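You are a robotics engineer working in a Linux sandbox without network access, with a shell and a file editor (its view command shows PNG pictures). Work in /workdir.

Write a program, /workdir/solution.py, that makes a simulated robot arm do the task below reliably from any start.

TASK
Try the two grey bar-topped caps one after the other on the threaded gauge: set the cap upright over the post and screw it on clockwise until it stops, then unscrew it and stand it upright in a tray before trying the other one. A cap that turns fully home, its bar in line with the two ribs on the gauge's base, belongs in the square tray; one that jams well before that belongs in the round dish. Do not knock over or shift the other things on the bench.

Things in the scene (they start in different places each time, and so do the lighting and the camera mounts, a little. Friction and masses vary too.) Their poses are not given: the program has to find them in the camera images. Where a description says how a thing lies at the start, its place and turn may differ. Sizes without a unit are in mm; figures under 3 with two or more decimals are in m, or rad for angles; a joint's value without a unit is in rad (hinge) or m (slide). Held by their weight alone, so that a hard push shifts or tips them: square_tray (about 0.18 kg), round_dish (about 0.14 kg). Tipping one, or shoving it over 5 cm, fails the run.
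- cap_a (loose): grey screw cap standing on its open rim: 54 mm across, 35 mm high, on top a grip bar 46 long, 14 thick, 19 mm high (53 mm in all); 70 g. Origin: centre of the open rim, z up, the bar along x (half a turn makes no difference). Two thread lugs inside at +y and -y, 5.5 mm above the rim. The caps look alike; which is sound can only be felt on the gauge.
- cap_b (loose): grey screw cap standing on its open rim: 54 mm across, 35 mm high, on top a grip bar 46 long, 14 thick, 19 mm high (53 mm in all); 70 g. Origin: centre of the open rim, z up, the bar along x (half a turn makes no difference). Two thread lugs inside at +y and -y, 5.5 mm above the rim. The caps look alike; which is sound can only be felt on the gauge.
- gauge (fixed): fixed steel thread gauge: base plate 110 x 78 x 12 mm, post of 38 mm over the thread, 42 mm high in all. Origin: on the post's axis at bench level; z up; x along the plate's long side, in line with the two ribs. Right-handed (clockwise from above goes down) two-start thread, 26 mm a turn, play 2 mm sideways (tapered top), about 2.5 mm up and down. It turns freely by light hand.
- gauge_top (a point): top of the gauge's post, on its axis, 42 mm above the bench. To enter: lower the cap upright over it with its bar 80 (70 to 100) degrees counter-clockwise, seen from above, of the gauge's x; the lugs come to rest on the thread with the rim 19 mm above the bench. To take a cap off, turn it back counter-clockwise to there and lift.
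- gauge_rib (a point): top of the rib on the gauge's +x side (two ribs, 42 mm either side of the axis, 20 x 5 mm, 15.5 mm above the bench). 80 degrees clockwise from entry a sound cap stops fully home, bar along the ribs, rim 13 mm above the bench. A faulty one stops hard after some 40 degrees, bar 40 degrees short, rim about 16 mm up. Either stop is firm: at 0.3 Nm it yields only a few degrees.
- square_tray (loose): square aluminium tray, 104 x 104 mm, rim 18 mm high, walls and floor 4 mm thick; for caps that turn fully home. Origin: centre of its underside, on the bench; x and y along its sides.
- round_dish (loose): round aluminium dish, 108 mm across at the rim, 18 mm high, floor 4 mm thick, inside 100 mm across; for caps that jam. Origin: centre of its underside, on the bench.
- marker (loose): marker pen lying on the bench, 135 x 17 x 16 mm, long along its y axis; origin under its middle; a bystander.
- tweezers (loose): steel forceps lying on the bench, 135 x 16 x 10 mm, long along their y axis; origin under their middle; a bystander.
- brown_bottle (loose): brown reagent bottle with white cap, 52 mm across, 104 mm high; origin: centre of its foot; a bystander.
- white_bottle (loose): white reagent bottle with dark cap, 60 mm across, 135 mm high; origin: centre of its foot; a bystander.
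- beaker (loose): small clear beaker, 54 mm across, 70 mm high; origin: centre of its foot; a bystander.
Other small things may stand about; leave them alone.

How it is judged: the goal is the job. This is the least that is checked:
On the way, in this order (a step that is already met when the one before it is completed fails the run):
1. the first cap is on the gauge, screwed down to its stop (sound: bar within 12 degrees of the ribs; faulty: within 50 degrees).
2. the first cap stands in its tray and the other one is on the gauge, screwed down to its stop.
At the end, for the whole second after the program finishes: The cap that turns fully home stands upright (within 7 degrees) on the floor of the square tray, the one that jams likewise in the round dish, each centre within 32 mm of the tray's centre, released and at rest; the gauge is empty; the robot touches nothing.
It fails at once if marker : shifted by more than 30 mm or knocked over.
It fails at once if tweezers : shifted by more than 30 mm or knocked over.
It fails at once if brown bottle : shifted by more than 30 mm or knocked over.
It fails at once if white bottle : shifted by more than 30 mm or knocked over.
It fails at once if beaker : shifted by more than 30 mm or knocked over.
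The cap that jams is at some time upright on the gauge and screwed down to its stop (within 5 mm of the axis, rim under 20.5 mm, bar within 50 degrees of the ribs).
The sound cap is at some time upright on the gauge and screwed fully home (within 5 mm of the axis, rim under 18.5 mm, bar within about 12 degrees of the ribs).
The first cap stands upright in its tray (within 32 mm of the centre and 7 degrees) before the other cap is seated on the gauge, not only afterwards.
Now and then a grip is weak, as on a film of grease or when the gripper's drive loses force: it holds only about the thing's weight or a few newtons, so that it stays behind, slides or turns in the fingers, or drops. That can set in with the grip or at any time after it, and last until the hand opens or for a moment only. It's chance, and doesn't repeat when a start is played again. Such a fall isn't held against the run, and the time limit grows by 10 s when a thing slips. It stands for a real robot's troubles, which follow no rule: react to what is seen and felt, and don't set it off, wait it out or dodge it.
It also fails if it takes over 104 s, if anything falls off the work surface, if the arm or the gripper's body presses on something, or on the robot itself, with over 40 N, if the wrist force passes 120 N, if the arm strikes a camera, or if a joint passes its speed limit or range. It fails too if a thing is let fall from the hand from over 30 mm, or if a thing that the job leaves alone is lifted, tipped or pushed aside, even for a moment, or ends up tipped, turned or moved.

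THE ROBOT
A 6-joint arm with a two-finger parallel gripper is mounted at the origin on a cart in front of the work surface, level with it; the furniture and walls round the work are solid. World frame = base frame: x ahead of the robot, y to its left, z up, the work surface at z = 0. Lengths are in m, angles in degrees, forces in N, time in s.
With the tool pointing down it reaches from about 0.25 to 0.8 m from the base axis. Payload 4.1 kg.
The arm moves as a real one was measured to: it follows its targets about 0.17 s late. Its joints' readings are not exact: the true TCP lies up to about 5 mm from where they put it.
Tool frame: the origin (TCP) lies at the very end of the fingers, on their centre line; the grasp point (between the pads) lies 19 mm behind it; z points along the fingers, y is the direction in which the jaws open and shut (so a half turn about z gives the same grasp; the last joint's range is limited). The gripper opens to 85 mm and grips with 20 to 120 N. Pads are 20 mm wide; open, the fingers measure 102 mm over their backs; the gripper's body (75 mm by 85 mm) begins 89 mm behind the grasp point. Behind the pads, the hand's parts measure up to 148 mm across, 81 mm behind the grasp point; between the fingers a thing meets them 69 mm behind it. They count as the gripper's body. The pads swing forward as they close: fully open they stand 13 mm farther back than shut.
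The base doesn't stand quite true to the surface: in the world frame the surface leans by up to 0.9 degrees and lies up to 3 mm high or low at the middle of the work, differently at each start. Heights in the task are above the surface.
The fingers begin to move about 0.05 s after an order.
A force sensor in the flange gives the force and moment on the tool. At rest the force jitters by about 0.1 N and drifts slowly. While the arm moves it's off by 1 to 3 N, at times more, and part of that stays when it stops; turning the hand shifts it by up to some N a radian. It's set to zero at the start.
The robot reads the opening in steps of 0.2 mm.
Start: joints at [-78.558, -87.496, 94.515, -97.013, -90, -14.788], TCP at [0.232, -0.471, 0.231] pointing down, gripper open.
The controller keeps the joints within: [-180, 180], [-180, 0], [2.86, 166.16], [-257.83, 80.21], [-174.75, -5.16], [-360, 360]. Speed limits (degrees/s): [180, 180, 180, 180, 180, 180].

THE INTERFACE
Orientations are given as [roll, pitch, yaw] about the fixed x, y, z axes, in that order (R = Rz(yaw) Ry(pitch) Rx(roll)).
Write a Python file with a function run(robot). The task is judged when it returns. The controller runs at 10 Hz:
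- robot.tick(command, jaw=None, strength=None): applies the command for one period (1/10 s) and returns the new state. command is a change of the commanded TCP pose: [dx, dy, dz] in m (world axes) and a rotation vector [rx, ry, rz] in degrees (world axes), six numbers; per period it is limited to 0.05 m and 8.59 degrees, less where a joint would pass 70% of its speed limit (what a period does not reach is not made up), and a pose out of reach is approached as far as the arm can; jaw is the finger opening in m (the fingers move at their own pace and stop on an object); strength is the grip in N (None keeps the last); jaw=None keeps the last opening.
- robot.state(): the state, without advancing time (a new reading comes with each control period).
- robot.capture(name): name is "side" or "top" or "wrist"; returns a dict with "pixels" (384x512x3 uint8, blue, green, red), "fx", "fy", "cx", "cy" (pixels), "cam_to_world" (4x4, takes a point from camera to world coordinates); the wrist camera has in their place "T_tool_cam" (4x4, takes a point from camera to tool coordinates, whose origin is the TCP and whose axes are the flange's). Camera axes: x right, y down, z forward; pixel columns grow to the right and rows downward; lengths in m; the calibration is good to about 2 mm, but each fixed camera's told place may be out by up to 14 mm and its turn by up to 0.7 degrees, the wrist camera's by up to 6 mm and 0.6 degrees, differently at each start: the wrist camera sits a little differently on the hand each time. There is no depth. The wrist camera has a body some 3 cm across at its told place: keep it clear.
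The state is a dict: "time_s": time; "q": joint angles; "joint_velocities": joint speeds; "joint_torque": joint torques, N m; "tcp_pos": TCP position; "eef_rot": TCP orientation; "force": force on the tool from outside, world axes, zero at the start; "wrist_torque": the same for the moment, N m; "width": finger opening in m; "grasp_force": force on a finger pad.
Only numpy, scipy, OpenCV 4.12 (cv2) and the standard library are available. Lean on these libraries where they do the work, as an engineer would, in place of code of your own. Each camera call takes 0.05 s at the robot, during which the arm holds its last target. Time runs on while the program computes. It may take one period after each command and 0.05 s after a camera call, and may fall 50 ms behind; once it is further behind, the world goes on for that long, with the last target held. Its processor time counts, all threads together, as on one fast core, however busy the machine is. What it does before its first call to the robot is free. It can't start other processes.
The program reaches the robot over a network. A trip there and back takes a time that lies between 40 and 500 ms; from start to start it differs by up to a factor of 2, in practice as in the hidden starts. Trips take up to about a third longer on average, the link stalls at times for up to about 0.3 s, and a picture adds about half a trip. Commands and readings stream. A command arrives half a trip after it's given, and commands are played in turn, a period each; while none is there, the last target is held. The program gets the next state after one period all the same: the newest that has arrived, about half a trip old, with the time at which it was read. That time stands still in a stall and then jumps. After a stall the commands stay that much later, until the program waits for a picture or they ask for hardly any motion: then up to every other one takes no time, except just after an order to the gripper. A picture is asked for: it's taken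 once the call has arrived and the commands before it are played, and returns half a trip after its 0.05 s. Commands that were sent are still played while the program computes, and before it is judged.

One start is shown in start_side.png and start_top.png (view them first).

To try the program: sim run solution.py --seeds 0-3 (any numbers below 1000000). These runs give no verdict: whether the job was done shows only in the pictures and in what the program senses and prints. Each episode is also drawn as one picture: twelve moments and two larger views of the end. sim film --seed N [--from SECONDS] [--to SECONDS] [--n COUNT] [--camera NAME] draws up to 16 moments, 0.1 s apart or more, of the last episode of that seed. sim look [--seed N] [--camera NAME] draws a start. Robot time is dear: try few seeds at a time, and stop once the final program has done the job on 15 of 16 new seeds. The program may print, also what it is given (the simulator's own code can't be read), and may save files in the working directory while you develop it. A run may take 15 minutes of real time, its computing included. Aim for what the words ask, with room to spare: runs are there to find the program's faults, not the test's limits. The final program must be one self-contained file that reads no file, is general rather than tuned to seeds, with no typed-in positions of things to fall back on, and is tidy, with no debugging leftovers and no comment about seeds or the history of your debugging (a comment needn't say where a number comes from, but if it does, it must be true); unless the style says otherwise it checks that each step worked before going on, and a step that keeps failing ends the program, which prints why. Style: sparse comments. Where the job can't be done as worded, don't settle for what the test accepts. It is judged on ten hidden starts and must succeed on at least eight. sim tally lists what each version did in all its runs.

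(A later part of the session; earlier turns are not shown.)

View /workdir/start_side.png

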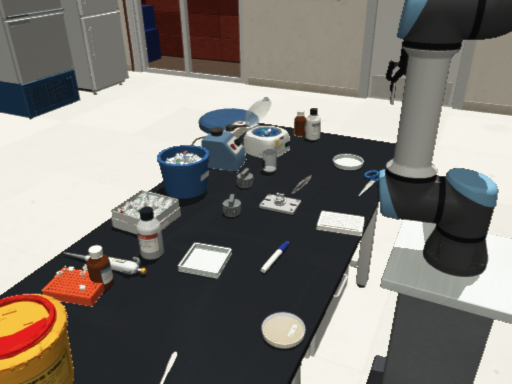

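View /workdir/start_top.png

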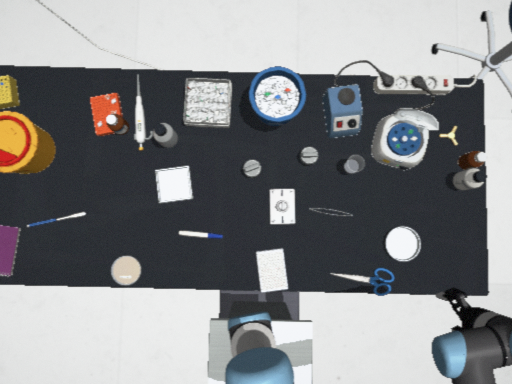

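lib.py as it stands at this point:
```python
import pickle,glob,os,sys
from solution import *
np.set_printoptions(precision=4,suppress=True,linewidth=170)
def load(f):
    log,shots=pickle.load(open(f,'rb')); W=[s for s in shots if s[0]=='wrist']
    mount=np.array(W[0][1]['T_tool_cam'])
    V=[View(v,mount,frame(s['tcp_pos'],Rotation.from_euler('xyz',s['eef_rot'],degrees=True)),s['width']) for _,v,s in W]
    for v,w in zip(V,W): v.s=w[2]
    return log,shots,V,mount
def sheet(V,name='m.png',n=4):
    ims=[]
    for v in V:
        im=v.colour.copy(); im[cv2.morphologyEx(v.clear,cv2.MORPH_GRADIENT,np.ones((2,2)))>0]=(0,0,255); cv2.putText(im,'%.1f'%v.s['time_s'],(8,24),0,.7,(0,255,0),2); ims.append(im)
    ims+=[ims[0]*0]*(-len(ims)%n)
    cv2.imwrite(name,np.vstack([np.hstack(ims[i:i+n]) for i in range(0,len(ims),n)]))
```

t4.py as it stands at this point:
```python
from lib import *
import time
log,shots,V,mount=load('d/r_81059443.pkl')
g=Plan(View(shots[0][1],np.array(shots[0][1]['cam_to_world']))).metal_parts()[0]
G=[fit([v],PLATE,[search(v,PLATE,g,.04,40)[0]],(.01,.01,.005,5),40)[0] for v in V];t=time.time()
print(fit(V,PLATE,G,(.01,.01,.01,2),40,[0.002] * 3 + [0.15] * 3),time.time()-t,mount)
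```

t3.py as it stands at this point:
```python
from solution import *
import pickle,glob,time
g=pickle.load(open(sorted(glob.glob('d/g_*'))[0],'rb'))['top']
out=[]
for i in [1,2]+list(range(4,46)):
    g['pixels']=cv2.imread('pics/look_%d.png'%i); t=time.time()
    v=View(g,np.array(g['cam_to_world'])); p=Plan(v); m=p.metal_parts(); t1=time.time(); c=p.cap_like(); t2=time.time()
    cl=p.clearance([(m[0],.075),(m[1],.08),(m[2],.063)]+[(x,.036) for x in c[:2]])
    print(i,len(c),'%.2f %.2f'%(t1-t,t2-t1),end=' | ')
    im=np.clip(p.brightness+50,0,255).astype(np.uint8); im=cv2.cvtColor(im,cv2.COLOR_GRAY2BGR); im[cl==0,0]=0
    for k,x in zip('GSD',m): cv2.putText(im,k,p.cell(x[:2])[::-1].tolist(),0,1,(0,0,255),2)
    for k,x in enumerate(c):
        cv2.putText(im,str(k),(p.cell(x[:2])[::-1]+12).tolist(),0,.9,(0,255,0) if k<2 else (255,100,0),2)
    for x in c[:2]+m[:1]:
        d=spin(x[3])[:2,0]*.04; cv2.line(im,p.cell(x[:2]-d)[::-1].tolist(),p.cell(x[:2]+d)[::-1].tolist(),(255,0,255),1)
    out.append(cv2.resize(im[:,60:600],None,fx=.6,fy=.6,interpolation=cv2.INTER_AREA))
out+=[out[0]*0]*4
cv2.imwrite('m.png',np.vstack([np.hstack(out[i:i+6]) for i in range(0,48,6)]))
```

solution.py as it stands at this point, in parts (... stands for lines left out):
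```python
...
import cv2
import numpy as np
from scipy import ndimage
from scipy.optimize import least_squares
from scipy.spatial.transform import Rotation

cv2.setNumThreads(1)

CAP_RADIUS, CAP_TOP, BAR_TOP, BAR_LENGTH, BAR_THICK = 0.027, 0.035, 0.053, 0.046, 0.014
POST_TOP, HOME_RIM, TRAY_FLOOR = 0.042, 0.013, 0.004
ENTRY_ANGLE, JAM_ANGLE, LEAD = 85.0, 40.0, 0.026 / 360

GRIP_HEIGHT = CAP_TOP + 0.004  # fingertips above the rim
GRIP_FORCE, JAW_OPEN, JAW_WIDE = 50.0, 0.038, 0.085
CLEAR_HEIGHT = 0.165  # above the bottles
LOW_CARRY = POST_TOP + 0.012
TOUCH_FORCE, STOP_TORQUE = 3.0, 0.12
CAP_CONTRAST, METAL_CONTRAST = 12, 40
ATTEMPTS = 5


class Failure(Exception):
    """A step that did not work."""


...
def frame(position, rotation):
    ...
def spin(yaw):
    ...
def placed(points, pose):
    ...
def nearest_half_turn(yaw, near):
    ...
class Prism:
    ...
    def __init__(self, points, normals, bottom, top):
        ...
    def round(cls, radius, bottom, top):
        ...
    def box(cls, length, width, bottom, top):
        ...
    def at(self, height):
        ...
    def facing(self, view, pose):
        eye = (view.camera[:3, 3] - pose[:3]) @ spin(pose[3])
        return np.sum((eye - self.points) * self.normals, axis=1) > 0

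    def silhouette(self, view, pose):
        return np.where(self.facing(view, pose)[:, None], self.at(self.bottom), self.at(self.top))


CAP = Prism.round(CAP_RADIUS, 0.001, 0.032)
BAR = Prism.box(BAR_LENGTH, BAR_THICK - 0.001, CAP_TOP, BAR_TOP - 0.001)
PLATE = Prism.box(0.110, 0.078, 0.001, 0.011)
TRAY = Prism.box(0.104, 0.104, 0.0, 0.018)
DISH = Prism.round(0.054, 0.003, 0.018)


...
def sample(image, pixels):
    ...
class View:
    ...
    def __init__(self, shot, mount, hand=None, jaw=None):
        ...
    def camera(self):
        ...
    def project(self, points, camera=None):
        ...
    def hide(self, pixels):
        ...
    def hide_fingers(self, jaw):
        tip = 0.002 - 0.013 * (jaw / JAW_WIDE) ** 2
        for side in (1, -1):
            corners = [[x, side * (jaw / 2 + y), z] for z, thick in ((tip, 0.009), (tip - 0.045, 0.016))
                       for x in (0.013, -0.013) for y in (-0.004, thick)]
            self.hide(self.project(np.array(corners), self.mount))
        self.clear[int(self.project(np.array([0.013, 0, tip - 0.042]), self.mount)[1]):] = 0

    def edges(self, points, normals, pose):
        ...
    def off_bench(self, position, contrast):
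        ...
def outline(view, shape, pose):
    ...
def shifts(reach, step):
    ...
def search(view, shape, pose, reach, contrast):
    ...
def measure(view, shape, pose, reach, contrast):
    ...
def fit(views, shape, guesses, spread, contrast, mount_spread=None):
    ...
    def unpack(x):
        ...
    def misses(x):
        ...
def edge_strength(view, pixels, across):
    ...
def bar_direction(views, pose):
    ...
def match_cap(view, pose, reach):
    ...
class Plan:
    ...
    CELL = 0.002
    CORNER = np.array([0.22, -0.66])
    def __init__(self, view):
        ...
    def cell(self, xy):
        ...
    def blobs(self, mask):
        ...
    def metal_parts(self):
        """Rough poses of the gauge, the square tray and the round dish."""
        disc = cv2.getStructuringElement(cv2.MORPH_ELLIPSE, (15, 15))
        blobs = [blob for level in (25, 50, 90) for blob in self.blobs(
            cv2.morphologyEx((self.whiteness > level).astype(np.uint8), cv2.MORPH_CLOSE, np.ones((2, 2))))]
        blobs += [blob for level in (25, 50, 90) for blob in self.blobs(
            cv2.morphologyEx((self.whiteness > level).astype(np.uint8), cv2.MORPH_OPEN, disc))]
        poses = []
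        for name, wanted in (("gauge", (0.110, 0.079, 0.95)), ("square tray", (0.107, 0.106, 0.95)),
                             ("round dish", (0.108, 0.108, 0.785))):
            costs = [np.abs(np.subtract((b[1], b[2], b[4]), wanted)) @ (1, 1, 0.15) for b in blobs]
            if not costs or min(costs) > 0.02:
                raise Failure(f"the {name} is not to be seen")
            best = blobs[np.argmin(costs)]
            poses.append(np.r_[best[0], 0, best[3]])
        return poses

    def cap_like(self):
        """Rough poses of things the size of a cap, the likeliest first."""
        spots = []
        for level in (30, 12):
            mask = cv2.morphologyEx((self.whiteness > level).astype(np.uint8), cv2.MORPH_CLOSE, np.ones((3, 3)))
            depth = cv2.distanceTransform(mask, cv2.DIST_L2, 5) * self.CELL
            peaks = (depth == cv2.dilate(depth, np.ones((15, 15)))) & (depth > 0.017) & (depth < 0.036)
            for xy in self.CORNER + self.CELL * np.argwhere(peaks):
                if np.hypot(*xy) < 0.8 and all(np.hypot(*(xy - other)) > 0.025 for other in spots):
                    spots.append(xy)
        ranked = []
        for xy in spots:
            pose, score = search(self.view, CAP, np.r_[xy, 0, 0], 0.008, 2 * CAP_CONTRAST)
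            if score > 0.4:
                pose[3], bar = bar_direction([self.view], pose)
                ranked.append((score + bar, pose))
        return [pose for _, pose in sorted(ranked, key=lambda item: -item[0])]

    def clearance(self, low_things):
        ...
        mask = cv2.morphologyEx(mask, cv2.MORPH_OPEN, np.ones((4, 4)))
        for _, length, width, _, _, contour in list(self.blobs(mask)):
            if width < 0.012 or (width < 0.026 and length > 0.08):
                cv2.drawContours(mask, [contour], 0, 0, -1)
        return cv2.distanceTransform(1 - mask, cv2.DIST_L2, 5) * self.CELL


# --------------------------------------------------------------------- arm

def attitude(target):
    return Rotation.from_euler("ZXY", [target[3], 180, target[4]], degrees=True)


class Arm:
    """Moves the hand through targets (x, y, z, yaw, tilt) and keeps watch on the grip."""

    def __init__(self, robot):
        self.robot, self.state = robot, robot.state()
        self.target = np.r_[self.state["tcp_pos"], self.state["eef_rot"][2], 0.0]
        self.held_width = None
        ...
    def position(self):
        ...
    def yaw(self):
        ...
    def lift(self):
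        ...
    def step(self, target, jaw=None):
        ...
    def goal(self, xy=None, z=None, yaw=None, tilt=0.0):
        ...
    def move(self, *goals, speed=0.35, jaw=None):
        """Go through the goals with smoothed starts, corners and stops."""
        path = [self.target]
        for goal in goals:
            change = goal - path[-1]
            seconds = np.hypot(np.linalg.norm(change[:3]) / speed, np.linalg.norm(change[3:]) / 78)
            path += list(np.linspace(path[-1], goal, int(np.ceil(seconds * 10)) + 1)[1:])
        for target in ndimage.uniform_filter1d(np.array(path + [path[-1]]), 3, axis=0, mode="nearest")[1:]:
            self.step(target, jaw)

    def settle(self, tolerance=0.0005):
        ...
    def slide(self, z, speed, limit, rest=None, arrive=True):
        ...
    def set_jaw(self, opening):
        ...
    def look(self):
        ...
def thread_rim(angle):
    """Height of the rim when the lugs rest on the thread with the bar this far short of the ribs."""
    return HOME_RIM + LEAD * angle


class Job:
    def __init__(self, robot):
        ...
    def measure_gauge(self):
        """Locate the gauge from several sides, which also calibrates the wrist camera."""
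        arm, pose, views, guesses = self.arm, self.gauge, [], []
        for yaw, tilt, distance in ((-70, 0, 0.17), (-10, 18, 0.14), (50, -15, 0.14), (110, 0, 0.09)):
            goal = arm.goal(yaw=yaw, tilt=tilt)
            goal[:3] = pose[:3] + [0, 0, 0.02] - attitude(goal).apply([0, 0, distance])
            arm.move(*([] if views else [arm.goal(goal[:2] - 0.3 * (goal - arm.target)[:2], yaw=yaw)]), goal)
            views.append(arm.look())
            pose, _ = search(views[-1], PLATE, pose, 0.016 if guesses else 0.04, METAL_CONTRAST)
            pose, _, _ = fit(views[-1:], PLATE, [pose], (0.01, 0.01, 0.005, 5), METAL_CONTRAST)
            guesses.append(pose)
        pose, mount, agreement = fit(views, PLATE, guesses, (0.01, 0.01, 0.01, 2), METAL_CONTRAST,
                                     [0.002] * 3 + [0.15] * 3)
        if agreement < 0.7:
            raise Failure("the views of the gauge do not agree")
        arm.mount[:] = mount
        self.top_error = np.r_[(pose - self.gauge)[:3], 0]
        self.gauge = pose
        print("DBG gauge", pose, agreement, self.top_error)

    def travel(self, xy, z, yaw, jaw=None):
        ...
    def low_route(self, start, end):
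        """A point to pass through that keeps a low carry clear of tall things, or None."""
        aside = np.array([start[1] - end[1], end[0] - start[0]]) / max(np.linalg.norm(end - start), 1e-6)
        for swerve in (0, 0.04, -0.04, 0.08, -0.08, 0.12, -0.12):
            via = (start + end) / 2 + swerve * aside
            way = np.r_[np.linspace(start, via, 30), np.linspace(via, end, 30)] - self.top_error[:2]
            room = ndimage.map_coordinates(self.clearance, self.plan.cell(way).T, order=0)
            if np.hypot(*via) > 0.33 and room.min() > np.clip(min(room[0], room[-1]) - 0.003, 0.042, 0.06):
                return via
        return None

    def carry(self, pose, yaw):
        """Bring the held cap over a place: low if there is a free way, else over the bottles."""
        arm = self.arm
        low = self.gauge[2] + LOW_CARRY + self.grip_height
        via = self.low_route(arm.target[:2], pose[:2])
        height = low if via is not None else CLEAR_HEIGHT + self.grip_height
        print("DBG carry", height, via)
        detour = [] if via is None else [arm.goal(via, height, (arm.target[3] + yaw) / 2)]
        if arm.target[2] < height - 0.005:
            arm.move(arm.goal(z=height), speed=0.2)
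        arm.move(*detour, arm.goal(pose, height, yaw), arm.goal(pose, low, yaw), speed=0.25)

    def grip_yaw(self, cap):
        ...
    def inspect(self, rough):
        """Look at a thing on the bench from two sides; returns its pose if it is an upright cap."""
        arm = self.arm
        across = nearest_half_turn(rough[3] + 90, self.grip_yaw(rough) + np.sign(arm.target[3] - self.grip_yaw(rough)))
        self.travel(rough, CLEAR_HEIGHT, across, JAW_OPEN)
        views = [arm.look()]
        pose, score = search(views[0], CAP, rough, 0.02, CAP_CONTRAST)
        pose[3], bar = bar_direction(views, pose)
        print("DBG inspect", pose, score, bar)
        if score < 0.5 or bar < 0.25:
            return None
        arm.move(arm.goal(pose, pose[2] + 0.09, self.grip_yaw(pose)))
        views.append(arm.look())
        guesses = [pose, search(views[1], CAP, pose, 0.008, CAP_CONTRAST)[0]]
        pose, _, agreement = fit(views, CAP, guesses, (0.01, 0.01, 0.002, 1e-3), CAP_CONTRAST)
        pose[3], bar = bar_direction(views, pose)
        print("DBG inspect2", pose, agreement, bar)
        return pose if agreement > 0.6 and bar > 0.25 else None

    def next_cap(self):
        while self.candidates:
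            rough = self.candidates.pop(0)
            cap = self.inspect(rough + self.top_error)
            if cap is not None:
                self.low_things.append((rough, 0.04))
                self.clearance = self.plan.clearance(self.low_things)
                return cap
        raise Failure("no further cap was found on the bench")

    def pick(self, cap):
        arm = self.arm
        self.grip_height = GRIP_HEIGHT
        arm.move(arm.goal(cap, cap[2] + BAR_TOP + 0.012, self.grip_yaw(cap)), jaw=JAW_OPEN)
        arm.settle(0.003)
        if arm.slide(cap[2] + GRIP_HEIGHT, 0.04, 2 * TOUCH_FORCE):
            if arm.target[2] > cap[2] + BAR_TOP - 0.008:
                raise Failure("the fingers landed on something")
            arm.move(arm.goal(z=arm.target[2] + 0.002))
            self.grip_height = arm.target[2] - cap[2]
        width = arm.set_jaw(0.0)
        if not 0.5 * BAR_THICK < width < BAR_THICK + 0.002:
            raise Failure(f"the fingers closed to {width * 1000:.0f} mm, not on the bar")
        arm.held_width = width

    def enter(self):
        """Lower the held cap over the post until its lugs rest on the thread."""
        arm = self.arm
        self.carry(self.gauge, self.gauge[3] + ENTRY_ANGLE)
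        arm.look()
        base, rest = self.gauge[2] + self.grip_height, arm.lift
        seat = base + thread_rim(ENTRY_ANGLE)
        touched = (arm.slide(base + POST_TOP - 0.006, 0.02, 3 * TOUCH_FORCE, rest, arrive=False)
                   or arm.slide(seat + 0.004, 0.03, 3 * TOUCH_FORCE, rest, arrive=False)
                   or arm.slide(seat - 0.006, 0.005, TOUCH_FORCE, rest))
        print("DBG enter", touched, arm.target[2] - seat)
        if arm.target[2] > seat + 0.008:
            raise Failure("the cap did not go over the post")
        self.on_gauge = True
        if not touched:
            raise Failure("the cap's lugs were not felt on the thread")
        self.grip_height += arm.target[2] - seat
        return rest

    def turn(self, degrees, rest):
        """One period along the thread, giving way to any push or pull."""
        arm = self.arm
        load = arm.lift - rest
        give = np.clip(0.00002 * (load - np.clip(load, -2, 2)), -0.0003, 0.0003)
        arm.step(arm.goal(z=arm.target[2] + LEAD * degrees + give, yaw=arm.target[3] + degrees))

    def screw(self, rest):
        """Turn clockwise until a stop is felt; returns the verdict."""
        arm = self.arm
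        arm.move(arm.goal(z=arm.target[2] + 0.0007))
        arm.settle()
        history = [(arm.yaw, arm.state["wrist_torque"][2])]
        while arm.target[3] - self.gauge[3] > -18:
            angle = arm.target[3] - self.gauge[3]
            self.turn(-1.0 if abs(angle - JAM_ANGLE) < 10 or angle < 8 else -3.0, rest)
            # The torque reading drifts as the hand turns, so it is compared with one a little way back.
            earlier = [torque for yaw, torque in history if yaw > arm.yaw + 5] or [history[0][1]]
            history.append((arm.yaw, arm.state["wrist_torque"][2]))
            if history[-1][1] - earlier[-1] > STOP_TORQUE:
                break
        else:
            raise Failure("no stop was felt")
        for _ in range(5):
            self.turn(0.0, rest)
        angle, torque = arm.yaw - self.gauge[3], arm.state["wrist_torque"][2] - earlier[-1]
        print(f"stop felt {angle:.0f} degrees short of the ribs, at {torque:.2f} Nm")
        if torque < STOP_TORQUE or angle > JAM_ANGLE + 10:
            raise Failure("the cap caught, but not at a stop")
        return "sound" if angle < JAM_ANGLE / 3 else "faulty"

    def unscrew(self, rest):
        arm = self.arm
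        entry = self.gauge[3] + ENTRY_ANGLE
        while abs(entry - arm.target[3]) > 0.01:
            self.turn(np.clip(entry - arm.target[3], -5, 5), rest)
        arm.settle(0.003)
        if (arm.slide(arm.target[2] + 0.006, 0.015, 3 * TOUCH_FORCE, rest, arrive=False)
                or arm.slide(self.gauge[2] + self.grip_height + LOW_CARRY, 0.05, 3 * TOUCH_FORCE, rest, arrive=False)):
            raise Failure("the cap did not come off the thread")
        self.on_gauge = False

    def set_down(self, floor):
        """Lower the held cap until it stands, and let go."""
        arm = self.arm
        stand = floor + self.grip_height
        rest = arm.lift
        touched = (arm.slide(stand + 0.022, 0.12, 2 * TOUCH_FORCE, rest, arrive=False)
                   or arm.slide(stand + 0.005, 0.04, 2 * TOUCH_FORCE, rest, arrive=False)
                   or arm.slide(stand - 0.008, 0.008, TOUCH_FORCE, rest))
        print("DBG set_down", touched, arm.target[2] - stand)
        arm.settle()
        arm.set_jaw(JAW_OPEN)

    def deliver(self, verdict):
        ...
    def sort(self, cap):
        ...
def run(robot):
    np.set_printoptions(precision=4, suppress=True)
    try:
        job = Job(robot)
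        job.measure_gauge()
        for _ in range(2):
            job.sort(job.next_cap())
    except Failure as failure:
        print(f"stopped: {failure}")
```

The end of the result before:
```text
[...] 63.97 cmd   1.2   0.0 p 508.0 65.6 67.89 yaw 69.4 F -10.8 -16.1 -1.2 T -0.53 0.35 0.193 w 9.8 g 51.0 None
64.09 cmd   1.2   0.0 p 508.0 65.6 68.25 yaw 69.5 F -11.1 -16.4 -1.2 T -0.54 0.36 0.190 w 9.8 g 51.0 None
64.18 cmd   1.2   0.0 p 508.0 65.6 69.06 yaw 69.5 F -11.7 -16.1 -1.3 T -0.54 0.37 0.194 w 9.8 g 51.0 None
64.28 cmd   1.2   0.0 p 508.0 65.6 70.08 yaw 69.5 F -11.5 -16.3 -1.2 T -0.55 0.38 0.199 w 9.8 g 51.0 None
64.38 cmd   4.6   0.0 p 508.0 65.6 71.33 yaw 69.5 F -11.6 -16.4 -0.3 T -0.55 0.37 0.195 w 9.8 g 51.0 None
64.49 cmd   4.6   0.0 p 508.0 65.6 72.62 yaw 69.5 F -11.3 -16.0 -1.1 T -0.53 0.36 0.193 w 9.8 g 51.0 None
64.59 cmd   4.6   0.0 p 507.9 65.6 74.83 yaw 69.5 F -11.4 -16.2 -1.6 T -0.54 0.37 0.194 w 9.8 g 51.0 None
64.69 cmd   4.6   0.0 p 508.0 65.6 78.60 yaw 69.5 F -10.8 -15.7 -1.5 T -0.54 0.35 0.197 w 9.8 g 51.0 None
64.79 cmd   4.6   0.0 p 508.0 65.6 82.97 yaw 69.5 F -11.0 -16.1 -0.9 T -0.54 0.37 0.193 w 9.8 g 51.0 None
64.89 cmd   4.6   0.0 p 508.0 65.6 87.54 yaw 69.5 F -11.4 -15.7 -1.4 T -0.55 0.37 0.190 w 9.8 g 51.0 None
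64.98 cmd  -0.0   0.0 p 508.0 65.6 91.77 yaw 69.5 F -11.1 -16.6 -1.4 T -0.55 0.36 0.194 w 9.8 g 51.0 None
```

```bash
cd /workdir; sed -i 's/np.array(\[0.013, 0, tip - 0.042\])/np.array([0, 0, tip - 0.038])/' vis.py; cat vis.py rest.py > solution.py
cat > t5.py <<'E'
from lib import *
import solution
log,shots,V,mount=load('d/r_81059443.pkl')
g=Plan(View(shots[0][1],np.array(shots[0][1]['cam_to_world']))).metal_parts()[0]
G=[fit([v],PLATE,[search(v,PLATE,g,.04,40)[0]],(.01,.01,.005,5),40)[0] for v in V[:4]]
g,m,_=fit(V[:4],PLATE,G,(.01,.01,.01,2),40,[0.002] * 3 + [0.15] * 3); mount[:]=m; print(g)
for R,bot,top in ((.027,.001,.032),(.027,0,.034),(.0273,0,.033),(.0275,0,.034)):
    c=Prism.round(R,bot,top); CAP.points,CAP.bottom,CAP.top=c.points,bot,top
    for idx,p in (((4,5),[.565,.231,.005,123]),((10,11),[.557,-.062,.005,48])):
        vs=[V[i] for i in idx]; gs=[search(v,CAP,np.array(p),.008,12)[0] for v in vs]
        print(R,top,fit(vs,CAP,gs,(.01,.01,.002,1e-3),12)[::2],[fit([v],CAP,[q],(.01,.01,.002,1e-3),12)[0][:3] for v,q in zip(vs,gs)])
for i in (0,1,2,3,11,12): print('empty gauge',match_cap(V[i],g+[0,0,.017,0],.003))
g=pickle.load(open(sorted(glob.glob('d/g_*'))[0],'rb'))['top']
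for i in [1,2]+list(range(4,46)):
    g['pixels']=cv2.imread('pics/look_%d.png'%i)
    v=View(g,np.array(g['cam_to_world'])); c=Plan(v).cap_like()
    print(' '.join('%.2f/%.2f'%(search(v,CAP,p,.0,24)[1],bar_direction([v],p)[1]) for p in c[:5]) if 0 else ' '.join('%.2f/%.2f'%(search(v,CAP,p,.002,24)[1],bar_direction([v],p)[1]) for p in c[:5]))
E
python3 t5.py
```

```text
[  0.508    0.0656   0.0054 -15.502 ]
0.027 0.032 (array([  0.5647,   0.2313,   0.0104, 123.    ]), np.float64(0.9532710280373832)) [array([0.5645, 0.2307, 0.0074]), array([0.5639, 0.2318, 0.0082])]
0.027 0.032 (array([ 0.5572, -0.0622,  0.0077, 48.    ]), np.float64(0.963963963963964)) [array([ 0.5576, -0.0625,  0.0058]), array([ 0.5569, -0.0625,  0.0059])]
0.027 0.034 (array([  0.5646,   0.2314,   0.009 , 123.    ]), np.float64(0.9351851851851852)) [array([0.5643, 0.2304, 0.0045]), array([0.5634, 0.2323, 0.0048])]
0.027 0.034 (array([ 0.5572, -0.0622,  0.0065, 48.    ]), np.float64(0.9478260869565217)) [array([ 0.5578, -0.0628,  0.0034]), array([ 0.5565, -0.0631,  0.0028])]
0.0273 0.033 (array([  0.5646,   0.2314,   0.0098, 123.    ]), np.float64(0.9357798165137615)) [array([0.564 , 0.23  , 0.0034]), array([0.5632, 0.2327, 0.0042])]
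0.0273 0.033 (array([ 0.5572, -0.0623,  0.0071, 48.    ]), np.float64(0.9310344827586207)) [array([ 0.5582, -0.0632,  0.0019]), array([ 0.5562, -0.0635,  0.0018])]
0.0275 0.034 (array([  0.5646,   0.2314,   0.0089, 123.    ]), np.float64(0.9454545454545454)) [array([0.5637, 0.2295, 0.0004]), array([0.5627, 0.2332, 0.0011])]
0.0275 0.034 (array([ 0.5572, -0.0623,  0.0064, 48.    ]), np.float64(0.9380530973451328)) [array([ 0.5585, -0.0636, -0.0011]), array([ 0.5557, -0.0641, -0.0012])]
empty gauge (array([  0.507 ,   0.0686,   0.0224, 153.    ]), np.float64(0.1660667249955473))
empty gauge (array([  0.505 ,   0.0626,   0.0224, 138.    ]), np.float64(0.08216365541939591))
empty gauge (array([  0.511 ,   0.0656,   0.0224, 171.    ]), np.float64(0.015276068149762642))
empty gauge (array([  0.51  ,   0.0666,   0.0224, 159.    ]), np.float64(0.1596013162791563))
empty gauge (array([  0.505 ,   0.0676,   0.0224, 159.    ]), np.float64(0.24056030549329754))
empty gauge (array([  0.505 ,   0.0676,   0.0224, 159.    ]), np.float64(0.2145132362042812))
1.00/0.37 0.98/0.34 1.00/0.22 0.58/0.52 0.56/0.50
1.00/0.41 1.00/0.40 0.99/0.29 0.49/0.56 0.52/0.46
1.00/0.51 0.99/0.27 0.98/0.19 0.50/0.64 0.61/0.50
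1.00/0.66 1.00/0.46 0.98/0.36 0.55/0.54 0.42/0.48
1.00/0.42 1.00/0.38 0.98/0.32 0.90/0.21 0.58/0.50
1.00/0.73 1.00/0.46 1.00/0.29 0.57/0.60 0.47/0.42
1.00/0.54 1.00/0.51 0.97/0.35 0.55/0.48 0.42/0.06
1.00/0.53 0.99/0.37 0.99/0.38 0.55/0.47 0.49/0.52
1.00/0.64 0.99/0.52 0.99/0.28 0.52/0.53 0.54/0.50
1.00/0.56 1.00/0.51 0.58/0.56 1.00/0.14 0.54/0.60
0.99/0.49 1.00/0.43 0.94/0.10 0.59/0.44 0.53/0.52
0.99/0.51 1.00/0.42 0.99/0.34 0.55/0.54 0.49/0.58
1.00/0.65 1.00/0.63 0.98/0.29 0.59/0.51 0.59/0.39
1.00/0.61 0.99/0.25 0.98/0.22 0.58/0.51 0.69/0.36
1.00/0.53 1.00/0.37 0.96/0.26 0.60/0.51 0.58/0.51
0.99/0.68 0.99/0.32 1.00/0.32 0.91/0.21 0.52/0.57
0.99/0.52 1.00/0.37 0.98/0.26 0.57/0.57 0.87/0.12
1.00/0.50 1.00/0.43 0.99/0.32 0.61/0.64 0.58/0.56
1.00/0.49 1.00/0.38 1.00/0.31 0.49/0.63 0.60/0.52
0.99/0.28 0.97/0.29 0.98/0.26 0.58/0.58 0.61/0.46
1.00/0.55 1.00/0.40 0.98/0.26 0.59/0.65 0.51/0.52
1.00/0.56 0.99/0.30 1.00/0.27 0.57/0.56 0.90/0.17
1.00/0.50 1.00/0.50 0.73/0.53 0.54/0.49 0.97/0.06
0.99/0.38 0.98/0.25 0.99/0.26 0.57/0.42 0.50/0.34
1.00/0.38 1.00/0.37 0.99/0.21 0.48/0.47 0.56/0.36
1.00/0.53 1.00/0.36 0.99/0.30 0.61/0.58 0.66/0.49
1.00/0.52 1.00/0.37 0.99/0.35 0.60/0.57 0.55/0.51
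1.00/0.65 0.99/0.50 0.99/0.26 0.53/0.48 0.46/0.37
1.00/0.70 0.99/0.33 0.98/0.34 0.63/0.57 0.58/0.52
1.00/0.64 1.00/0.38 0.99/0.32 0.87/0.29 0.61/0.58
0.98/0.46 1.00/0.41 0.98/0.27 0.54/0.59 0.48/0.49
1.00/0.53 0.99/0.51 0.98/0.30 0.92/0.30 0.57/0.51
1.00/0.53 1.00/0.50 0.99/0.21 0.55/0.59 0.87/0.19
1.00/0.68 1.00/0.32 0.99/0.29 0.56/0.55 0.90/0.07
1.00/0.40 1.00/0.38 0.98/0.29 0.56/0.53 0.55/0.50
1.00/0.69 1.00/0.52 0.98/0.29 0.88/0.27 0.53/0.51
1.00/0.59 0.95/0.51 1.00/0.38 0.61/0.54 0.53/0.56
1.00/0.40 1.00/0.36 0.96/0.33 0.85/0.27 0.53/0.55
1.00/0.51 1.00/0.46 0.99/0.32 0.58/0.56 0.45/0.62
1.00/0.33 1.00/0.32 0.98/0.32 0.52/0.60 0.54/0.53
1.00/0.57 0.99/0.24 0.60/0.60 0.99/0.16 0.58/0.53
0.99/0.45 0.99/0.33 0.99/0.28 0.53/0.60 0.52/0.49
1.00/0.52 1.00/0.51 0.98/0.30 0.59/0.55 0.56/0.52
1.00/0.68 0.99/0.59 0.99/0.27 0.86/0.37 0.55/0.56
```

```bash
cd /workdir; python3 - <<'E'
s=open('vis.py').read()
s=s.replace("Prism.round(CAP_RADIUS, 0.001, 0.032)","Prism.round(CAP_RADIUS, 0.0, CAP_TOP - 0.001)")
s=s.replace("TOUCH_FORCE, STOP_TORQUE = 3.0, 0.12","TOUCH_FORCE, STOP_TORQUE = 3.0, 0.15")
s=s.replace("GRIP_HEIGHT = CAP_TOP + 0.004","GRIP_HEIGHT = CAP_TOP + 0.003")
s=s.replace("ATTEMPTS = 5","CLEARLY_SEEN = 0.3\nATTEMPTS = 5")
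open('vis.py','w').write(s)
s=open('rest.py').read()
s=s.replace("if score > 0.4:","if score > 0.72:")
s=s.replace('''        blobs = [blob for level in (25, 50, 90) for blob in self.blobs(
            cv2.morphologyEx((self.whiteness > level).astype(np.uint8), cv2.MORPH_CLOSE, np.ones((2, 2))))]
        blobs += [''','''        blobs = [''')
s=s.replace('''cv2.morphologyEx((self.whiteness > level).astype(np.uint8), cv2.MORPH_OPEN, disc))]''','''cv2.morphologyEx(ndimage.binary_fill_holes(self.whiteness > level).astype(np.uint8), cv2.MORPH_OPEN, disc))]''')
s=s[:s.index("# --------------------------------------------------------------------- arm")]
open('plan.py','w').write(s)
E
cat > job.py <<'E'
# --------------------------------------------------------------------- arm

def attitude(target):
    return Rotation.from_euler("ZXY", [target[3], 180, target[4]], degrees=True)


class Arm:
    """Moves the hand through targets (x, y, z, yaw, tilt) and keeps watch on the grip."""

    def __init__(self, robot):
        self.robot, self.state = robot, robot.state()
        self.target = np.r_[self.state["tcp_pos"], self.state["eef_rot"][2], 0.0]
        self.holding = False
        self.mount = None

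    @property
    def position(self):
        return np.array(self.state["tcp_pos"])

    @property
    def yaw(self):
        return self.target[3] + (self.state["eef_rot"][2] - self.target[3] + 180) % 360 - 180

    @property
    def lift(self):
        return self.state["force"][2]

    @property
    def twist(self):
        return self.state["wrist_torque"][2]

    @property
    def grip_is_firm(self):
        return self.state["grasp_force"] > GRIP_FORCE / 2

    def step(self, target, jaw=None):
        turn = (attitude(target) * attitude(self.target).inv()).as_rotvec(degrees=True)
        self.state = self.robot.tick(np.r_[target[:3] - self.target[:3], turn].tolist(), jaw, GRIP_FORCE)
        self.target = np.array(target)
        if self.holding and self.state["width"] < 0.4 * BAR_THICK:
            self.holding = False
            raise Failure("the cap slipped out of the fingers")

    def goal(self, xy=None, z=None, yaw=None, tilt=0.0):
        return np.r_[self.target[:2] if xy is None else xy[:2], self.target[2] if z is None else z,
                     self.target[3] if yaw is None else yaw, tilt]

    def move(self, *goals, speed=0.35, jaw=None):
        """Go through the goals with smoothed starts, corners and stops."""
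        path = [self.target]
        for goal in goals:
            change = goal - path[-1]
            seconds = np.hypot(np.linalg.norm(change[:3]) / speed, np.linalg.norm(change[3:]) / 78)
            path += list(np.linspace(path[-1], goal, int(np.ceil(seconds * 10)) + 1)[1:])
        for target in ndimage.uniform_filter1d(np.array(path + [path[-1]]), 3, axis=0, mode="nearest")[1:]:
            self.step(target, jaw)

    def settle(self, distance=0.002, angle=0.8):
        for _ in range(15):
            self.step(self.target)
            if np.linalg.norm(self.position - self.target[:3]) < distance and abs(self.yaw - self.target[3]) < angle:
                return

    def slide(self, legs, limit, rest=None, wait=True):
        """Move straight up or down along (height, speed) legs.

        On meeting a force of `limit` beyond `rest`, go back to where it was met and return True."""
        rest = self.lift if rest is None else rest
        heights, end = [self.target[2]], legs[-1][0]
        sense = np.sign(end - heights[0])
        for height, speed in legs:
            count = int(np.ceil(sense * (height - heights[-1]) / speed * 10))
            heights += list(np.linspace(heights[-1], height, max(count, 0) + 1)[1:])
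        for height in heights[1:] + [end] * (12 if wait else 0):
            before = self.position[2]
            self.step(self.goal(z=height))
            if sense * (rest - self.lift) > limit:
                self.step(self.goal(z=(before + self.position[2]) / 2))
                return True
            if abs(self.position[2] - end) < 0.0005:
                break
        return False

    def set_jaw(self, opening):
        """Order the fingers, wait until they have come to rest and return their opening."""
        self.holding = False
        readings = {self.state["time_s"]: self.state["width"]}
        for _ in range(20):
            self.step(self.target, opening)
            readings[self.state["time_s"]] = self.state["width"]
            widths = list(readings.values())
            started = abs(widths[-1] - widths[0]) > 0.003
            if abs(widths[-1] - opening) < 0.003 or (started and np.ptp(widths[-3:]) < 0.0005):
                break
        return self.state["width"]

    def look(self):
        self.settle()
        shot = self.robot.capture("wrist")
        self.state = self.robot.state()
        if self.mount is None:
            self.mount = np.array(shot["T_tool_cam"])
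        hand = frame(self.position, Rotation.from_euler("xyz", self.state["eef_rot"], degrees=True))
        return View(shot, self.mount, hand, self.state["width"])


# --------------------------------------------------------------------- job

def thread_rim(angle):
    """Height of the rim when the lugs rest on the thread with the bar this far short of the ribs."""
    return HOME_RIM + LEAD * angle


def apart(a, b):
    return np.hypot(a[0] - b[0], a[1] - b[1])


class Job:
    def __init__(self, robot):
        self.arm = Arm(robot)
        shot = robot.capture("top")
        self.plan = Plan(View(shot, np.array(shot["cam_to_world"])))
        self.gauge, tray, dish = self.plan.metal_parts()
        self.trays = {"sound": tray, "faulty": dish}
        self.candidates = self.plan.cap_like()
        self.low_things = [(self.gauge, 0.075), (tray, 0.08), (dish, 0.063)]
        self.clearance = None
        self.top_error = np.zeros(4)
        self.verdicts = []
        self.on_gauge = False
        self.grip_height = GRIP_HEIGHT

    def measure_gauge(self):
        """Locate the gauge from several sides, which also calibrates the wrist and top cameras."""
        arm, pose, views, guesses = self.arm, self.gauge, [], []
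        for yaw, tilt, distance in ((-70, 0, 0.17), (-10, 18, 0.14), (50, -15, 0.14), (110, 0, 0.09)):
            goal = arm.goal(yaw=yaw, tilt=tilt)
            goal[:3] = pose[:3] + [0, 0, 0.02] - attitude(goal).apply([0, 0, distance])
            arm.move(goal)
            views.append(arm.look())
            pose, _ = search(views[-1], PLATE, pose, 0.016 if guesses else 0.04, METAL_CONTRAST)
            pose, _, _ = fit(views[-1:], PLATE, [pose], (0.01, 0.01, 0.005, 5), METAL_CONTRAST)
            guesses.append(pose)
        pose, mount, agreement = fit(views, PLATE, guesses, (0.01, 0.01, 0.01, 2), METAL_CONTRAST,
                                     [0.002] * 3 + [0.15] * 3)
        if agreement < 0.6:
            raise Failure("the views of the gauge do not agree")
        arm.mount[:] = mount
        self.top_error = np.r_[(pose - self.gauge)[:3], 0]
        self.trays = {verdict: tray + self.top_error for verdict, tray in self.trays.items()}
        self.gauge = pose
        print("DBG gauge", pose, agreement, self.top_error)

    def travel(self, xy, yaw):
        """Take the empty hand to a place, above the bottles."""
        arm = self.arm
        rise = [arm.goal(z=CLEAR_HEIGHT)] if arm.target[2] < CLEAR_HEIGHT else []
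        arm.move(*rise, arm.goal(xy, CLEAR_HEIGHT, yaw), jaw=JAW_OPEN)

    def low_route(self, start, end):
        """A point to pass through that keeps a low carry clear of tall things, or None."""
        aside = np.array([start[1] - end[1], end[0] - start[0]]) / max(apart(start, end), 1e-6)
        for swerve in (0, 0.04, -0.04, 0.08, -0.08, 0.12, -0.12):
            via = (start + end) / 2 + swerve * aside
            way = np.r_[np.linspace(start, via, 30), np.linspace(via, end, 30)] - self.top_error[:2]
            room = ndimage.map_coordinates(self.clearance, self.plan.cell(way).T, order=0)
            if np.hypot(*via) > 0.33 and room.min() > np.clip(min(room[0], room[-1]) - 0.003, 0.042, 0.06):
                return via
        return None

    def carry(self, place, yaw):
        """Bring the held cap over a place: low if there is a free way, else over the bottles."""
        arm = self.arm
        low = self.gauge[2] + LOW_CARRY + self.grip_height
        via = self.low_route(arm.target[:2], place[:2])
        height = CLEAR_HEIGHT + self.grip_height if via is None else low
        print("DBG carry", round(height, 3), via, arm.state["time_s"])
        detour = [] if via is None else [arm.goal(via, height, (arm.target[3] + yaw) / 2)]
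        if arm.target[2] < height - 0.005:
            arm.move(arm.goal(z=height), speed=0.2)
        arm.move(*detour, arm.goal(place, height, yaw), speed=0.25)
        if via is None:
            arm.move(arm.goal(z=low), speed=0.2)

    def grip_yaw(self, cap):
        return nearest_half_turn(cap[3], self.gauge[3] + ENTRY_ANGLE / 2)

    def inspect(self, rough):
        """Look at a thing on the bench from two sides; returns its pose if it is an upright cap."""
        arm = self.arm
        along = self.grip_yaw(rough)
        self.travel(rough, along + (90 if arm.target[3] > along else -90))
        views = [arm.look()]
        pose, score = search(views[0], CAP, rough, 0.02, CAP_CONTRAST)
        pose[3], bar = bar_direction(views, pose)
        print("DBG inspect", pose, round(score, 2), round(bar, 2))
        if score < 0.5 or bar < 0.25:
            return None
        arm.move(arm.goal(pose, pose[2] + 0.09, self.grip_yaw(pose)))
        views.append(arm.look())
        guesses = [pose, search(views[1], CAP, pose, 0.008, CAP_CONTRAST)[0]]
        pose, _, agreement = fit(views, CAP, guesses, (0.01, 0.01, 0.002, 1e-3), CAP_CONTRAST)
        pose[3], bar = bar_direction(views, pose)
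        print("DBG inspect2", pose, round(agreement, 2), round(bar, 2))
        return pose if agreement > 0.55 and bar > 0.25 else None

    def next_cap(self):
        """Inspect the cap-sized things in turn, each a second time from elsewhere if none passes."""
        for turn in (0, 45):
            for i, rough in enumerate(self.candidates):
                cap = self.inspect(rough + self.top_error + [0, 0, 0, turn])
                if cap is not None:
                    self.low_things.append((self.candidates.pop(i), 0.04))
                    self.clearance = self.plan.clearance(self.low_things)
                    return cap
        raise Failure("no further cap was found on the bench")

    def pick(self, cap):
        arm = self.arm
        arm.move(arm.goal(cap, cap[2] + BAR_TOP + 0.012, self.grip_yaw(cap)), jaw=JAW_OPEN)
        arm.settle(0.003)
        if arm.slide([(cap[2] + CAP_TOP + 0.008, 0.04), (cap[2] + GRIP_HEIGHT, 0.02)], 2 * TOUCH_FORCE):
            if arm.target[2] > cap[2] + BAR_TOP - 0.008:
                raise Failure("the fingers landed on something")
            arm.move(arm.goal(z=arm.target[2] + 0.003))
        self.grip_height = arm.target[2] - cap[2]
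        for _ in range(ATTEMPTS):
            width = arm.set_jaw(0.0)
            if not 0.5 * BAR_THICK < width < BAR_THICK + 0.004:
                raise Failure(f"the fingers closed to {width * 1000:.0f} mm, not on the bar")
            if arm.grip_is_firm:
                arm.holding = True
                return
            print("the grip is weak: gripping again")
            arm.set_jaw(JAW_OPEN)
        raise Failure("the grip stays weak")

    def check_grip(self):
        if not self.arm.grip_is_firm or self.arm.state["width"] > BAR_THICK + 0.002:
            raise Failure("the grip gave way on the gauge")

    def enter(self):
        """Lower the held cap over the post until its lugs rest on the thread."""
        arm = self.arm
        self.carry(self.gauge, self.gauge[3] + ENTRY_ANGLE)
        arm.settle(0.0005, 0.3)
        seat = self.gauge[2] + thread_rim(ENTRY_ANGLE) + self.grip_height
        touched = arm.slide([(seat + 0.005, 0.016), (seat - 0.009, 0.005)], TOUCH_FORCE)
        early = arm.target[2] - seat
        print("DBG enter", touched, round(early, 4), arm.state["time_s"])
        if early > 0.016:
            raise Failure("the cap did not go over the post")
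        self.on_gauge = True
        if not touched or abs(early) > 0.007:
            raise Failure("the thread was not felt where it should be")
        self.grip_height += early

    def turn(self, degrees, rest):
        """One period along the thread, giving way to any push or pull."""
        arm = self.arm
        self.check_grip()
        load = arm.lift - rest
        give = np.clip(0.00002 * (load - np.clip(load, -2, 2)), -0.0003, 0.0003)
        arm.step(arm.goal(z=arm.target[2] + LEAD * degrees + give, yaw=arm.target[3] + degrees))

    def ease(self):
        """Take the cap's weight off the thread; returns the force reading with nothing touching."""
        arm = self.arm
        arm.move(arm.goal(z=arm.target[2] + 0.0008))
        arm.settle(0.0004)
        return arm.lift

    def screw(self, rest):
        """Turn clockwise until a stop is felt; returns the verdict."""
        arm = self.arm
        history = [(arm.yaw, arm.twist)]
        while (angle := arm.target[3] - self.gauge[3]) > -15:
            self.turn(-1.0 if -8 < angle - JAM_ANGLE < 12 or angle < 8 else -3.0, rest)
            # The torque reading drifts as the hand turns, so it is compared with one a little way back.
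            free = next((twist for yaw, twist in reversed(history) if yaw > arm.yaw + 5), history[0][1])
            history.append((arm.yaw, arm.twist))
            if arm.twist - free < STOP_TORQUE / 2:
                continue
            met = arm.yaw - self.gauge[3]
            arm.settle(angle=0.4)
            self.check_grip()
            if arm.twist - free > STOP_TORQUE:
                print(f"stop felt {met:.0f} degrees short of the ribs, at {arm.twist - free:.2f} Nm")
                if abs(met) < 10:
                    return "sound"
                if -20 < met - JAM_ANGLE < 12:
                    return "faulty"
                raise Failure("the cap caught where it has no stop")
        raise Failure("no stop was felt")

    def turn_back(self, rest):
        arm = self.arm
        entry = self.gauge[3] + ENTRY_ANGLE
        while abs(entry - arm.target[3]) > 0.01:
            self.turn(np.clip(entry - arm.target[3], -5, 5), rest)
        arm.settle()

    def lift_off(self, rest):
        arm = self.arm
        self.check_grip()
        clear = self.gauge[2] + LOW_CARRY + self.grip_height
        if arm.slide([(arm.target[2] + 0.006, 0.015), (clear, 0.05)], 3 * TOUCH_FORCE, rest, wait=False):
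            raise Failure("the cap did not come off the thread")
        arm.settle(0.006)
        self.on_gauge = False

    def set_down(self, floor):
        """Lower the held cap until it stands, and let go."""
        arm = self.arm
        stand = floor + self.grip_height
        touched = arm.slide([(stand + 0.02, 0.1), (stand + 0.005, 0.02), (stand - 0.01, 0.007)], TOUCH_FORCE + 1)
        print("DBG set_down", touched, round(arm.target[2] - stand, 4))
        arm.settle(0.001)
        arm.set_jaw(JAW_OPEN)

    def in_tray(self, view, verdict):
        """The pose of a cap seen standing in a tray, or None."""
        cap, clarity = match_cap(view, self.trays[verdict] + [0, 0, TRAY_FLOOR, 0], 0.024)
        print("DBG in_tray", verdict, cap - self.trays[verdict], round(clarity, 2))
        return cap if clarity > CLEARLY_SEEN else None

    def deliver(self, verdict):
        arm = self.arm
        shape, rough = TRAY if verdict == "sound" else DISH, self.trays[verdict]
        self.carry(rough, arm.target[3])
        view = arm.look()
        held = np.r_[arm.position - [0, 0, self.grip_height], 0]
        view.hide(view.project(placed(1.15 * np.r_[CAP.at(-0.003), CAP.at(CAP_TOP)], held)))
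        tray, _ = search(view, shape, rough, 0.02, METAL_CONTRAST)
        tray, _, agreement = fit([view], shape, [tray], (0.005, 0.005, 0.0005, 3), METAL_CONTRAST)
        print("DBG tray", tray - rough, agreement)
        if agreement > 0.6:
            self.trays[verdict] = tray
        arm.move(arm.goal(self.trays[verdict]))
        self.set_down(self.trays[verdict][2] + TRAY_FLOOR)
        arm.move(arm.goal(z=arm.target[2] + 0.08))
        if self.in_tray(arm.look(), verdict) is None:
            raise Failure("the cap is not seen standing in its tray")

    def let_go(self, home):
        """Open the hand, first taking a cap that hangs free in it back to where it stood."""
        arm = self.arm
        try:
            if arm.holding and not self.on_gauge:
                self.carry(home, arm.target[3])
                arm.settle()
                self.set_down(home[2])
        except Failure as failure:
            print(failure)
        lost_at = arm.position
        arm.set_jaw(JAW_OPEN)
        return lost_at

    def find_again(self, near):
        """Look for a cap that has left the hand: on the gauge, in a tray or on the bench."""
        arm = self.arm
        was_on_gauge, self.on_gauge = self.on_gauge, False
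        known = [thing + self.top_error for thing in self.candidates]
        for turn in (0, 60, 120):
            spot = self.gauge if was_on_gauge else near
            self.travel(spot, arm.target[3] + np.sign(self.gauge[3] + 40 - arm.target[3]) * turn)
            view = arm.look()
            cap, clarity = match_cap(view, self.gauge + [0, 0, thread_rim(JAM_ANGLE), 0], 0.003)
            print("DBG on gauge", cap - self.gauge, round(clarity, 2))
            if clarity > CLEARLY_SEEN:
                self.on_gauge = True
                angle = self.grip_yaw(cap) - self.gauge[3]
                return self.gauge + [0, 0, thread_rim(angle), angle]
            for verdict in self.trays.keys() - self.verdicts:
                if apart(self.trays[verdict], near) < 0.2 and (cap := self.in_tray(view, verdict)) is not None:
                    return cap
            for rough in sorted(Plan(view).cap_like(self.gauge[2]), key=lambda pose: apart(pose, near)):
                if apart(rough, near) < 0.25 and all(apart(rough, thing) > 0.025 for thing in known):
                    if (cap := self.inspect(rough)) is not None:
                        return cap
                    break
        raise Failure("the cap was not found upright again")

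    def sort(self, cap):
        """Try one cap on the gauge and stand it in its tray, taking it up again after any mishap."""
        home, verdict = cap, None
        for _ in range(ATTEMPTS):
            try:
                self.pick(cap)
                if verdict is None and not self.on_gauge:
                    self.enter()
                if self.on_gauge:
                    rest = self.ease()
                    if verdict is None:
                        self.turn_back(rest)
                        felt = self.screw(rest)
                        if felt in self.verdicts:
                            raise Failure(f"both caps feel {felt}")
                        verdict = felt
                    self.turn_back(rest)
                    self.lift_off(rest)
                self.deliver(verdict)
                break
            except Failure as failure:
                print(f"{failure} ({self.arm.state['time_s']:.1f} s)")
                cap = self.find_again(self.let_go(home))
                if verdict is not None and apart(cap, self.trays[verdict]) < 0.028:
                    break
        else:
            raise Failure(f"gave up on a cap after {ATTEMPTS} attempts")
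        self.verdicts.append(verdict)
        print(f"the {verdict} cap stands in its tray ({self.arm.state['time_s']:.1f} s)")


def run(robot):
    np.set_printoptions(precision=4, suppress=True)  # DBG
    try:
        job = Job(robot)
        job.measure_gauge()
        for _ in range(2):
            job.sort(job.next_cap())
    except Failure as failure:
        print(f"stopped: {failure}")
E
sed -i 's/def cap_like(self):/def cap_like(self, bench=0.0):/; s/np.r_\[xy, 0, 0\], 0.008/np.r_[xy, bench, 0], 0.008/' plan.py
cat > mk.sh <<'E'
cat vis.py plan.py job.py > full.py; grep -v DBG full.py > solution.py; cat full.py rec.txt > dev.py
E
sh mk.sh; python3 t3.py >/dev/null && sim run dev.py --seeds 1-4
```

```text
seed 1: ran (60.86 s, 0.22 s of it while the program computed)
  peaks (forces smoothed over 0.04 s; joint_speed as a share of its limit): {'wrist_N': 13.39, 'joint_speed': 0.45}
  printed:
    DBG gauge [ 0.4885  0.1232  0.0027 12.4776] 0.9972826086956522 [ 0.0121 -0.0185  0.0027  0.    ]
    DBG inspect [  0.5781  -0.1645   0.0027 105.    ] 0.96 0.68
    DBG inspect2 [  0.5775  -0.1651   0.0035 105.    ] 0.97 0.65
    DBG carry 0.095 [ 0.533 -0.021] 13.975
    DBG enter True 0.0012 19.475
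    stop felt 39 degrees short of the ribs, at 0.30 Nm
    DBG carry 0.096 [0.4638 0.2574] 25.575
    DBG tray [0.0001 0.0004 0.0012 0.0121] 1.0
    DBG set_down True 0.0003
    DBG in_tray faulty [  0.       0.       0.004  191.9879] 0.65
    the faulty cap stands in its tray (31.4 s)
    DBG inspect [  0.6901   0.0515   0.0027 159.    ] 0.91 0.63
    DBG inspect2 [  0.6907   0.0515   0.004  159.    ] 0.95 0.7
    DBG carry 0.095 [0.5896 0.0873] 37.7
    DBG enter True 0.0032 43.3
    stop felt -2 degrees short of the ribs, at 0.47 Nm
    DBG carry 0.098 [ 0.4863 -0.1211] 52.7
    DBG tray [-0.0013 -0.0059  0.0017 -0.1748] 0.9506172839506173
    DBG set_down True -0.0004
    DBG in_tray sound [  0.      -0.001    0.004  183.1748] 0.59
    the sound cap stands in its tray (59.5 s)
    d/r_78454197.pkl
seed 2: ran (59.81 s, 0.17 s of it while the program computed)
  peaks (forces smoothed over 0.04 s; joint_speed as a share of its limit): {'wrist_N': 35.79, 'joint_speed': 0.46}
  printed:
    DBG gauge [  0.4847  -0.0319   0.0005 -11.5638] 1.0 [-0.0088 -0.0067  0.0005  0.    ]
    DBG inspect [  0.5292  -0.1947   0.0005 120.    ] 0.93 0.79
    DBG inspect2 [  0.53    -0.1947   0.0014 120.    ] 0.94 0.74
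    DBG carry 0.092 [ 0.5074 -0.1133] 13.7833
    DBG enter True 0.0022 18.7667
    stop felt 38 degrees short of the ribs, at 0.36 Nm
    DBG carry 0.095 [ 0.5154 -0.1853] 25.0583
    DBG tray [-0.0011 -0.0001 -0.0003  4.9497] 1.0
    DBG set_down True -0.0015
    DBG in_tray faulty [ 0.     -0.001   0.004  76.0503] 0.58
    the faulty cap stands in its tray (31.7 s)
    DBG inspect [ 0.5672  0.0733  0.0005 51.    ] 0.92 0.61
    DBG inspect2 [ 0.566   0.0738  0.0056 45.    ] 0.95 0.65
    DBG carry 0.092 [0.5254 0.021 ] 38.4167
    DBG enter True 0.0037 42.825
    stop felt -2 degrees short of the ribs, at 0.62 Nm
    DBG carry 0.096 [0.4356 0.1268] 52.4167
    DBG tray [-0.0001  0.0008  0.002  -0.3477] 1.0
    DBG set_down True 0.0012
    DBG in_tray sound [  0.001   -0.002    0.004  154.0377] 0.62
    the sound cap stands in its tray (58.5 s)
    d/r_80090645.pkl
seed 3: ran (64.48 s, 0.23 s of it while the program computed)
  peaks (forces smoothed over 0.04 s; joint_speed as a share of its limit): {'wrist_N': 20.54, 'joint_speed': 0.45}
  printed:
    DBG gauge [ 0.5056  0.0188 -0.0002 16.5578] 0.9972826086956522 [ 0.0021  0.0092 -0.0002  0.    ]
    DBG inspect [ 0.7201  0.0372 -0.0002 90.    ] 0.98 0.4
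    DBG inspect2 [ 0.7177  0.0374  0.0047 84.    ] 0.94 0.54
    DBG carry 0.092 [0.6117 0.0281] 14.2417
    DBG enter True 0.0004 19.6417
    stop felt -2 degrees short of the ribs, at 0.48 Nm
    DBG carry 0.092 [ 0.5171 -0.1624] 29.25
    DBG tray [-0.0026 -0.0006 -0.0002  0.2798] 1.0
    DBG set_down True 0.0001
    DBG in_tray sound [ 0.     0.     0.004 16.69 ] 0.46
    the sound cap stands in its tray (35.8 s)
    DBG inspect [ 0.6461 -0.2428 -0.0002 75.    ] 0.47 0.12
    DBG inspect [  0.6261  -0.1548  -0.0002 153.    ] 0.98 0.49
    DBG inspect2 [  0.6256  -0.1543   0.0018 150.    ] 0.95 0.5
    DBG carry 0.092 [ 0.5656 -0.0677] 43.7083
    DBG enter True 0.0004 50.025
    stop felt 38 degrees short of the ribs, at 0.40 Nm
    DBG carry 0.092 [0.5029 0.2255] 56.525
    DBG tray [0.0024 0.0012 0.0007 0.0213] 1.0
    DBG set_down True 0.0027
    DBG in_tray faulty [  0.      -0.001    0.004  191.9787] 0.46
    the faulty cap stands in its tray (63.1 s)
    d/r_81758216.pkl
seed 4: ran (68.33 s, 0.2 s of it while the program computed)
  peaks (forces smoothed over 0.04 s; joint_speed as a share of its limit): {'wrist_N': 20.16, 'joint_speed': 0.44}
  printed:
    DBG gauge [  0.4683   0.0897   0.0053 -12.4846] 1.0 [ 0.0122 -0.0071  0.0053  0.    ]
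    DBG inspect [  0.6742   0.0369   0.0053 126.    ] 0.77 0.75
    DBG inspect2 [  0.6745   0.0373   0.0078 126.    ] 0.63 0.68
    DBG carry 0.097 [0.5714 0.0635] 14.2917
    DBG enter True 0.0033 19.9917
    stop felt -2 degrees short of the ribs, at 0.47 Nm
    DBG carry 0.101 [0.4587 0.2487] 29.4917
    DBG tray [-0.003   0.0036  0.0002  0.5883] 0.9864864864864865
    DBG set_down True 0.0004
    DBG in_tray sound [  0.001    0.       0.004  148.1068] 0.46
    the sound cap stands in its tray (35.7 s)
    DBG inspect [  0.6302  -0.0411   0.0053 120.    ] 0.76 0.6
    DBG inspect2 [  0.6323  -0.0398   0.0108 123.    ] 0.55 0.65
    DBG inspect [ 0.6342 -0.2551  0.0053 72.    ] 0.47 0.09
    DBG inspect [  0.6322  -0.0411   0.0053 126.    ] 0.8 0.58
    DBG inspect2 [  0.6315  -0.0395   0.0088 123.    ] 0.59 0.69
    DBG carry 0.097 [0.5499 0.0251] 48.3667
    DBG enter True 0.0038 53.8667
    stop felt 38 degrees short of the ribs, at 0.50 Nm
    DBG carry 0.101 [ 0.4562 -0.1327] 60.5667
    DBG tray [ 0.0016 -0.0066  0.0008 -0.0148] 1.0
    DBG set_down True 0.0018
    DBG in_tray faulty [  0.      -0.001    0.004  159.0148] 0.52
    the faulty cap stands in its tray (67.0 s)
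    d/r_82932990.pkl
seed 1 drawn, picture: /workdir/pics/film_12_1.png
seed 2 drawn, picture: /workdir/pics/film_12_2.png
seed 3 drawn, picture: /workdir/pics/film_12_3.png
seed 4 drawn, picture: /workdir/pics/film_12_4.png
4 run
```

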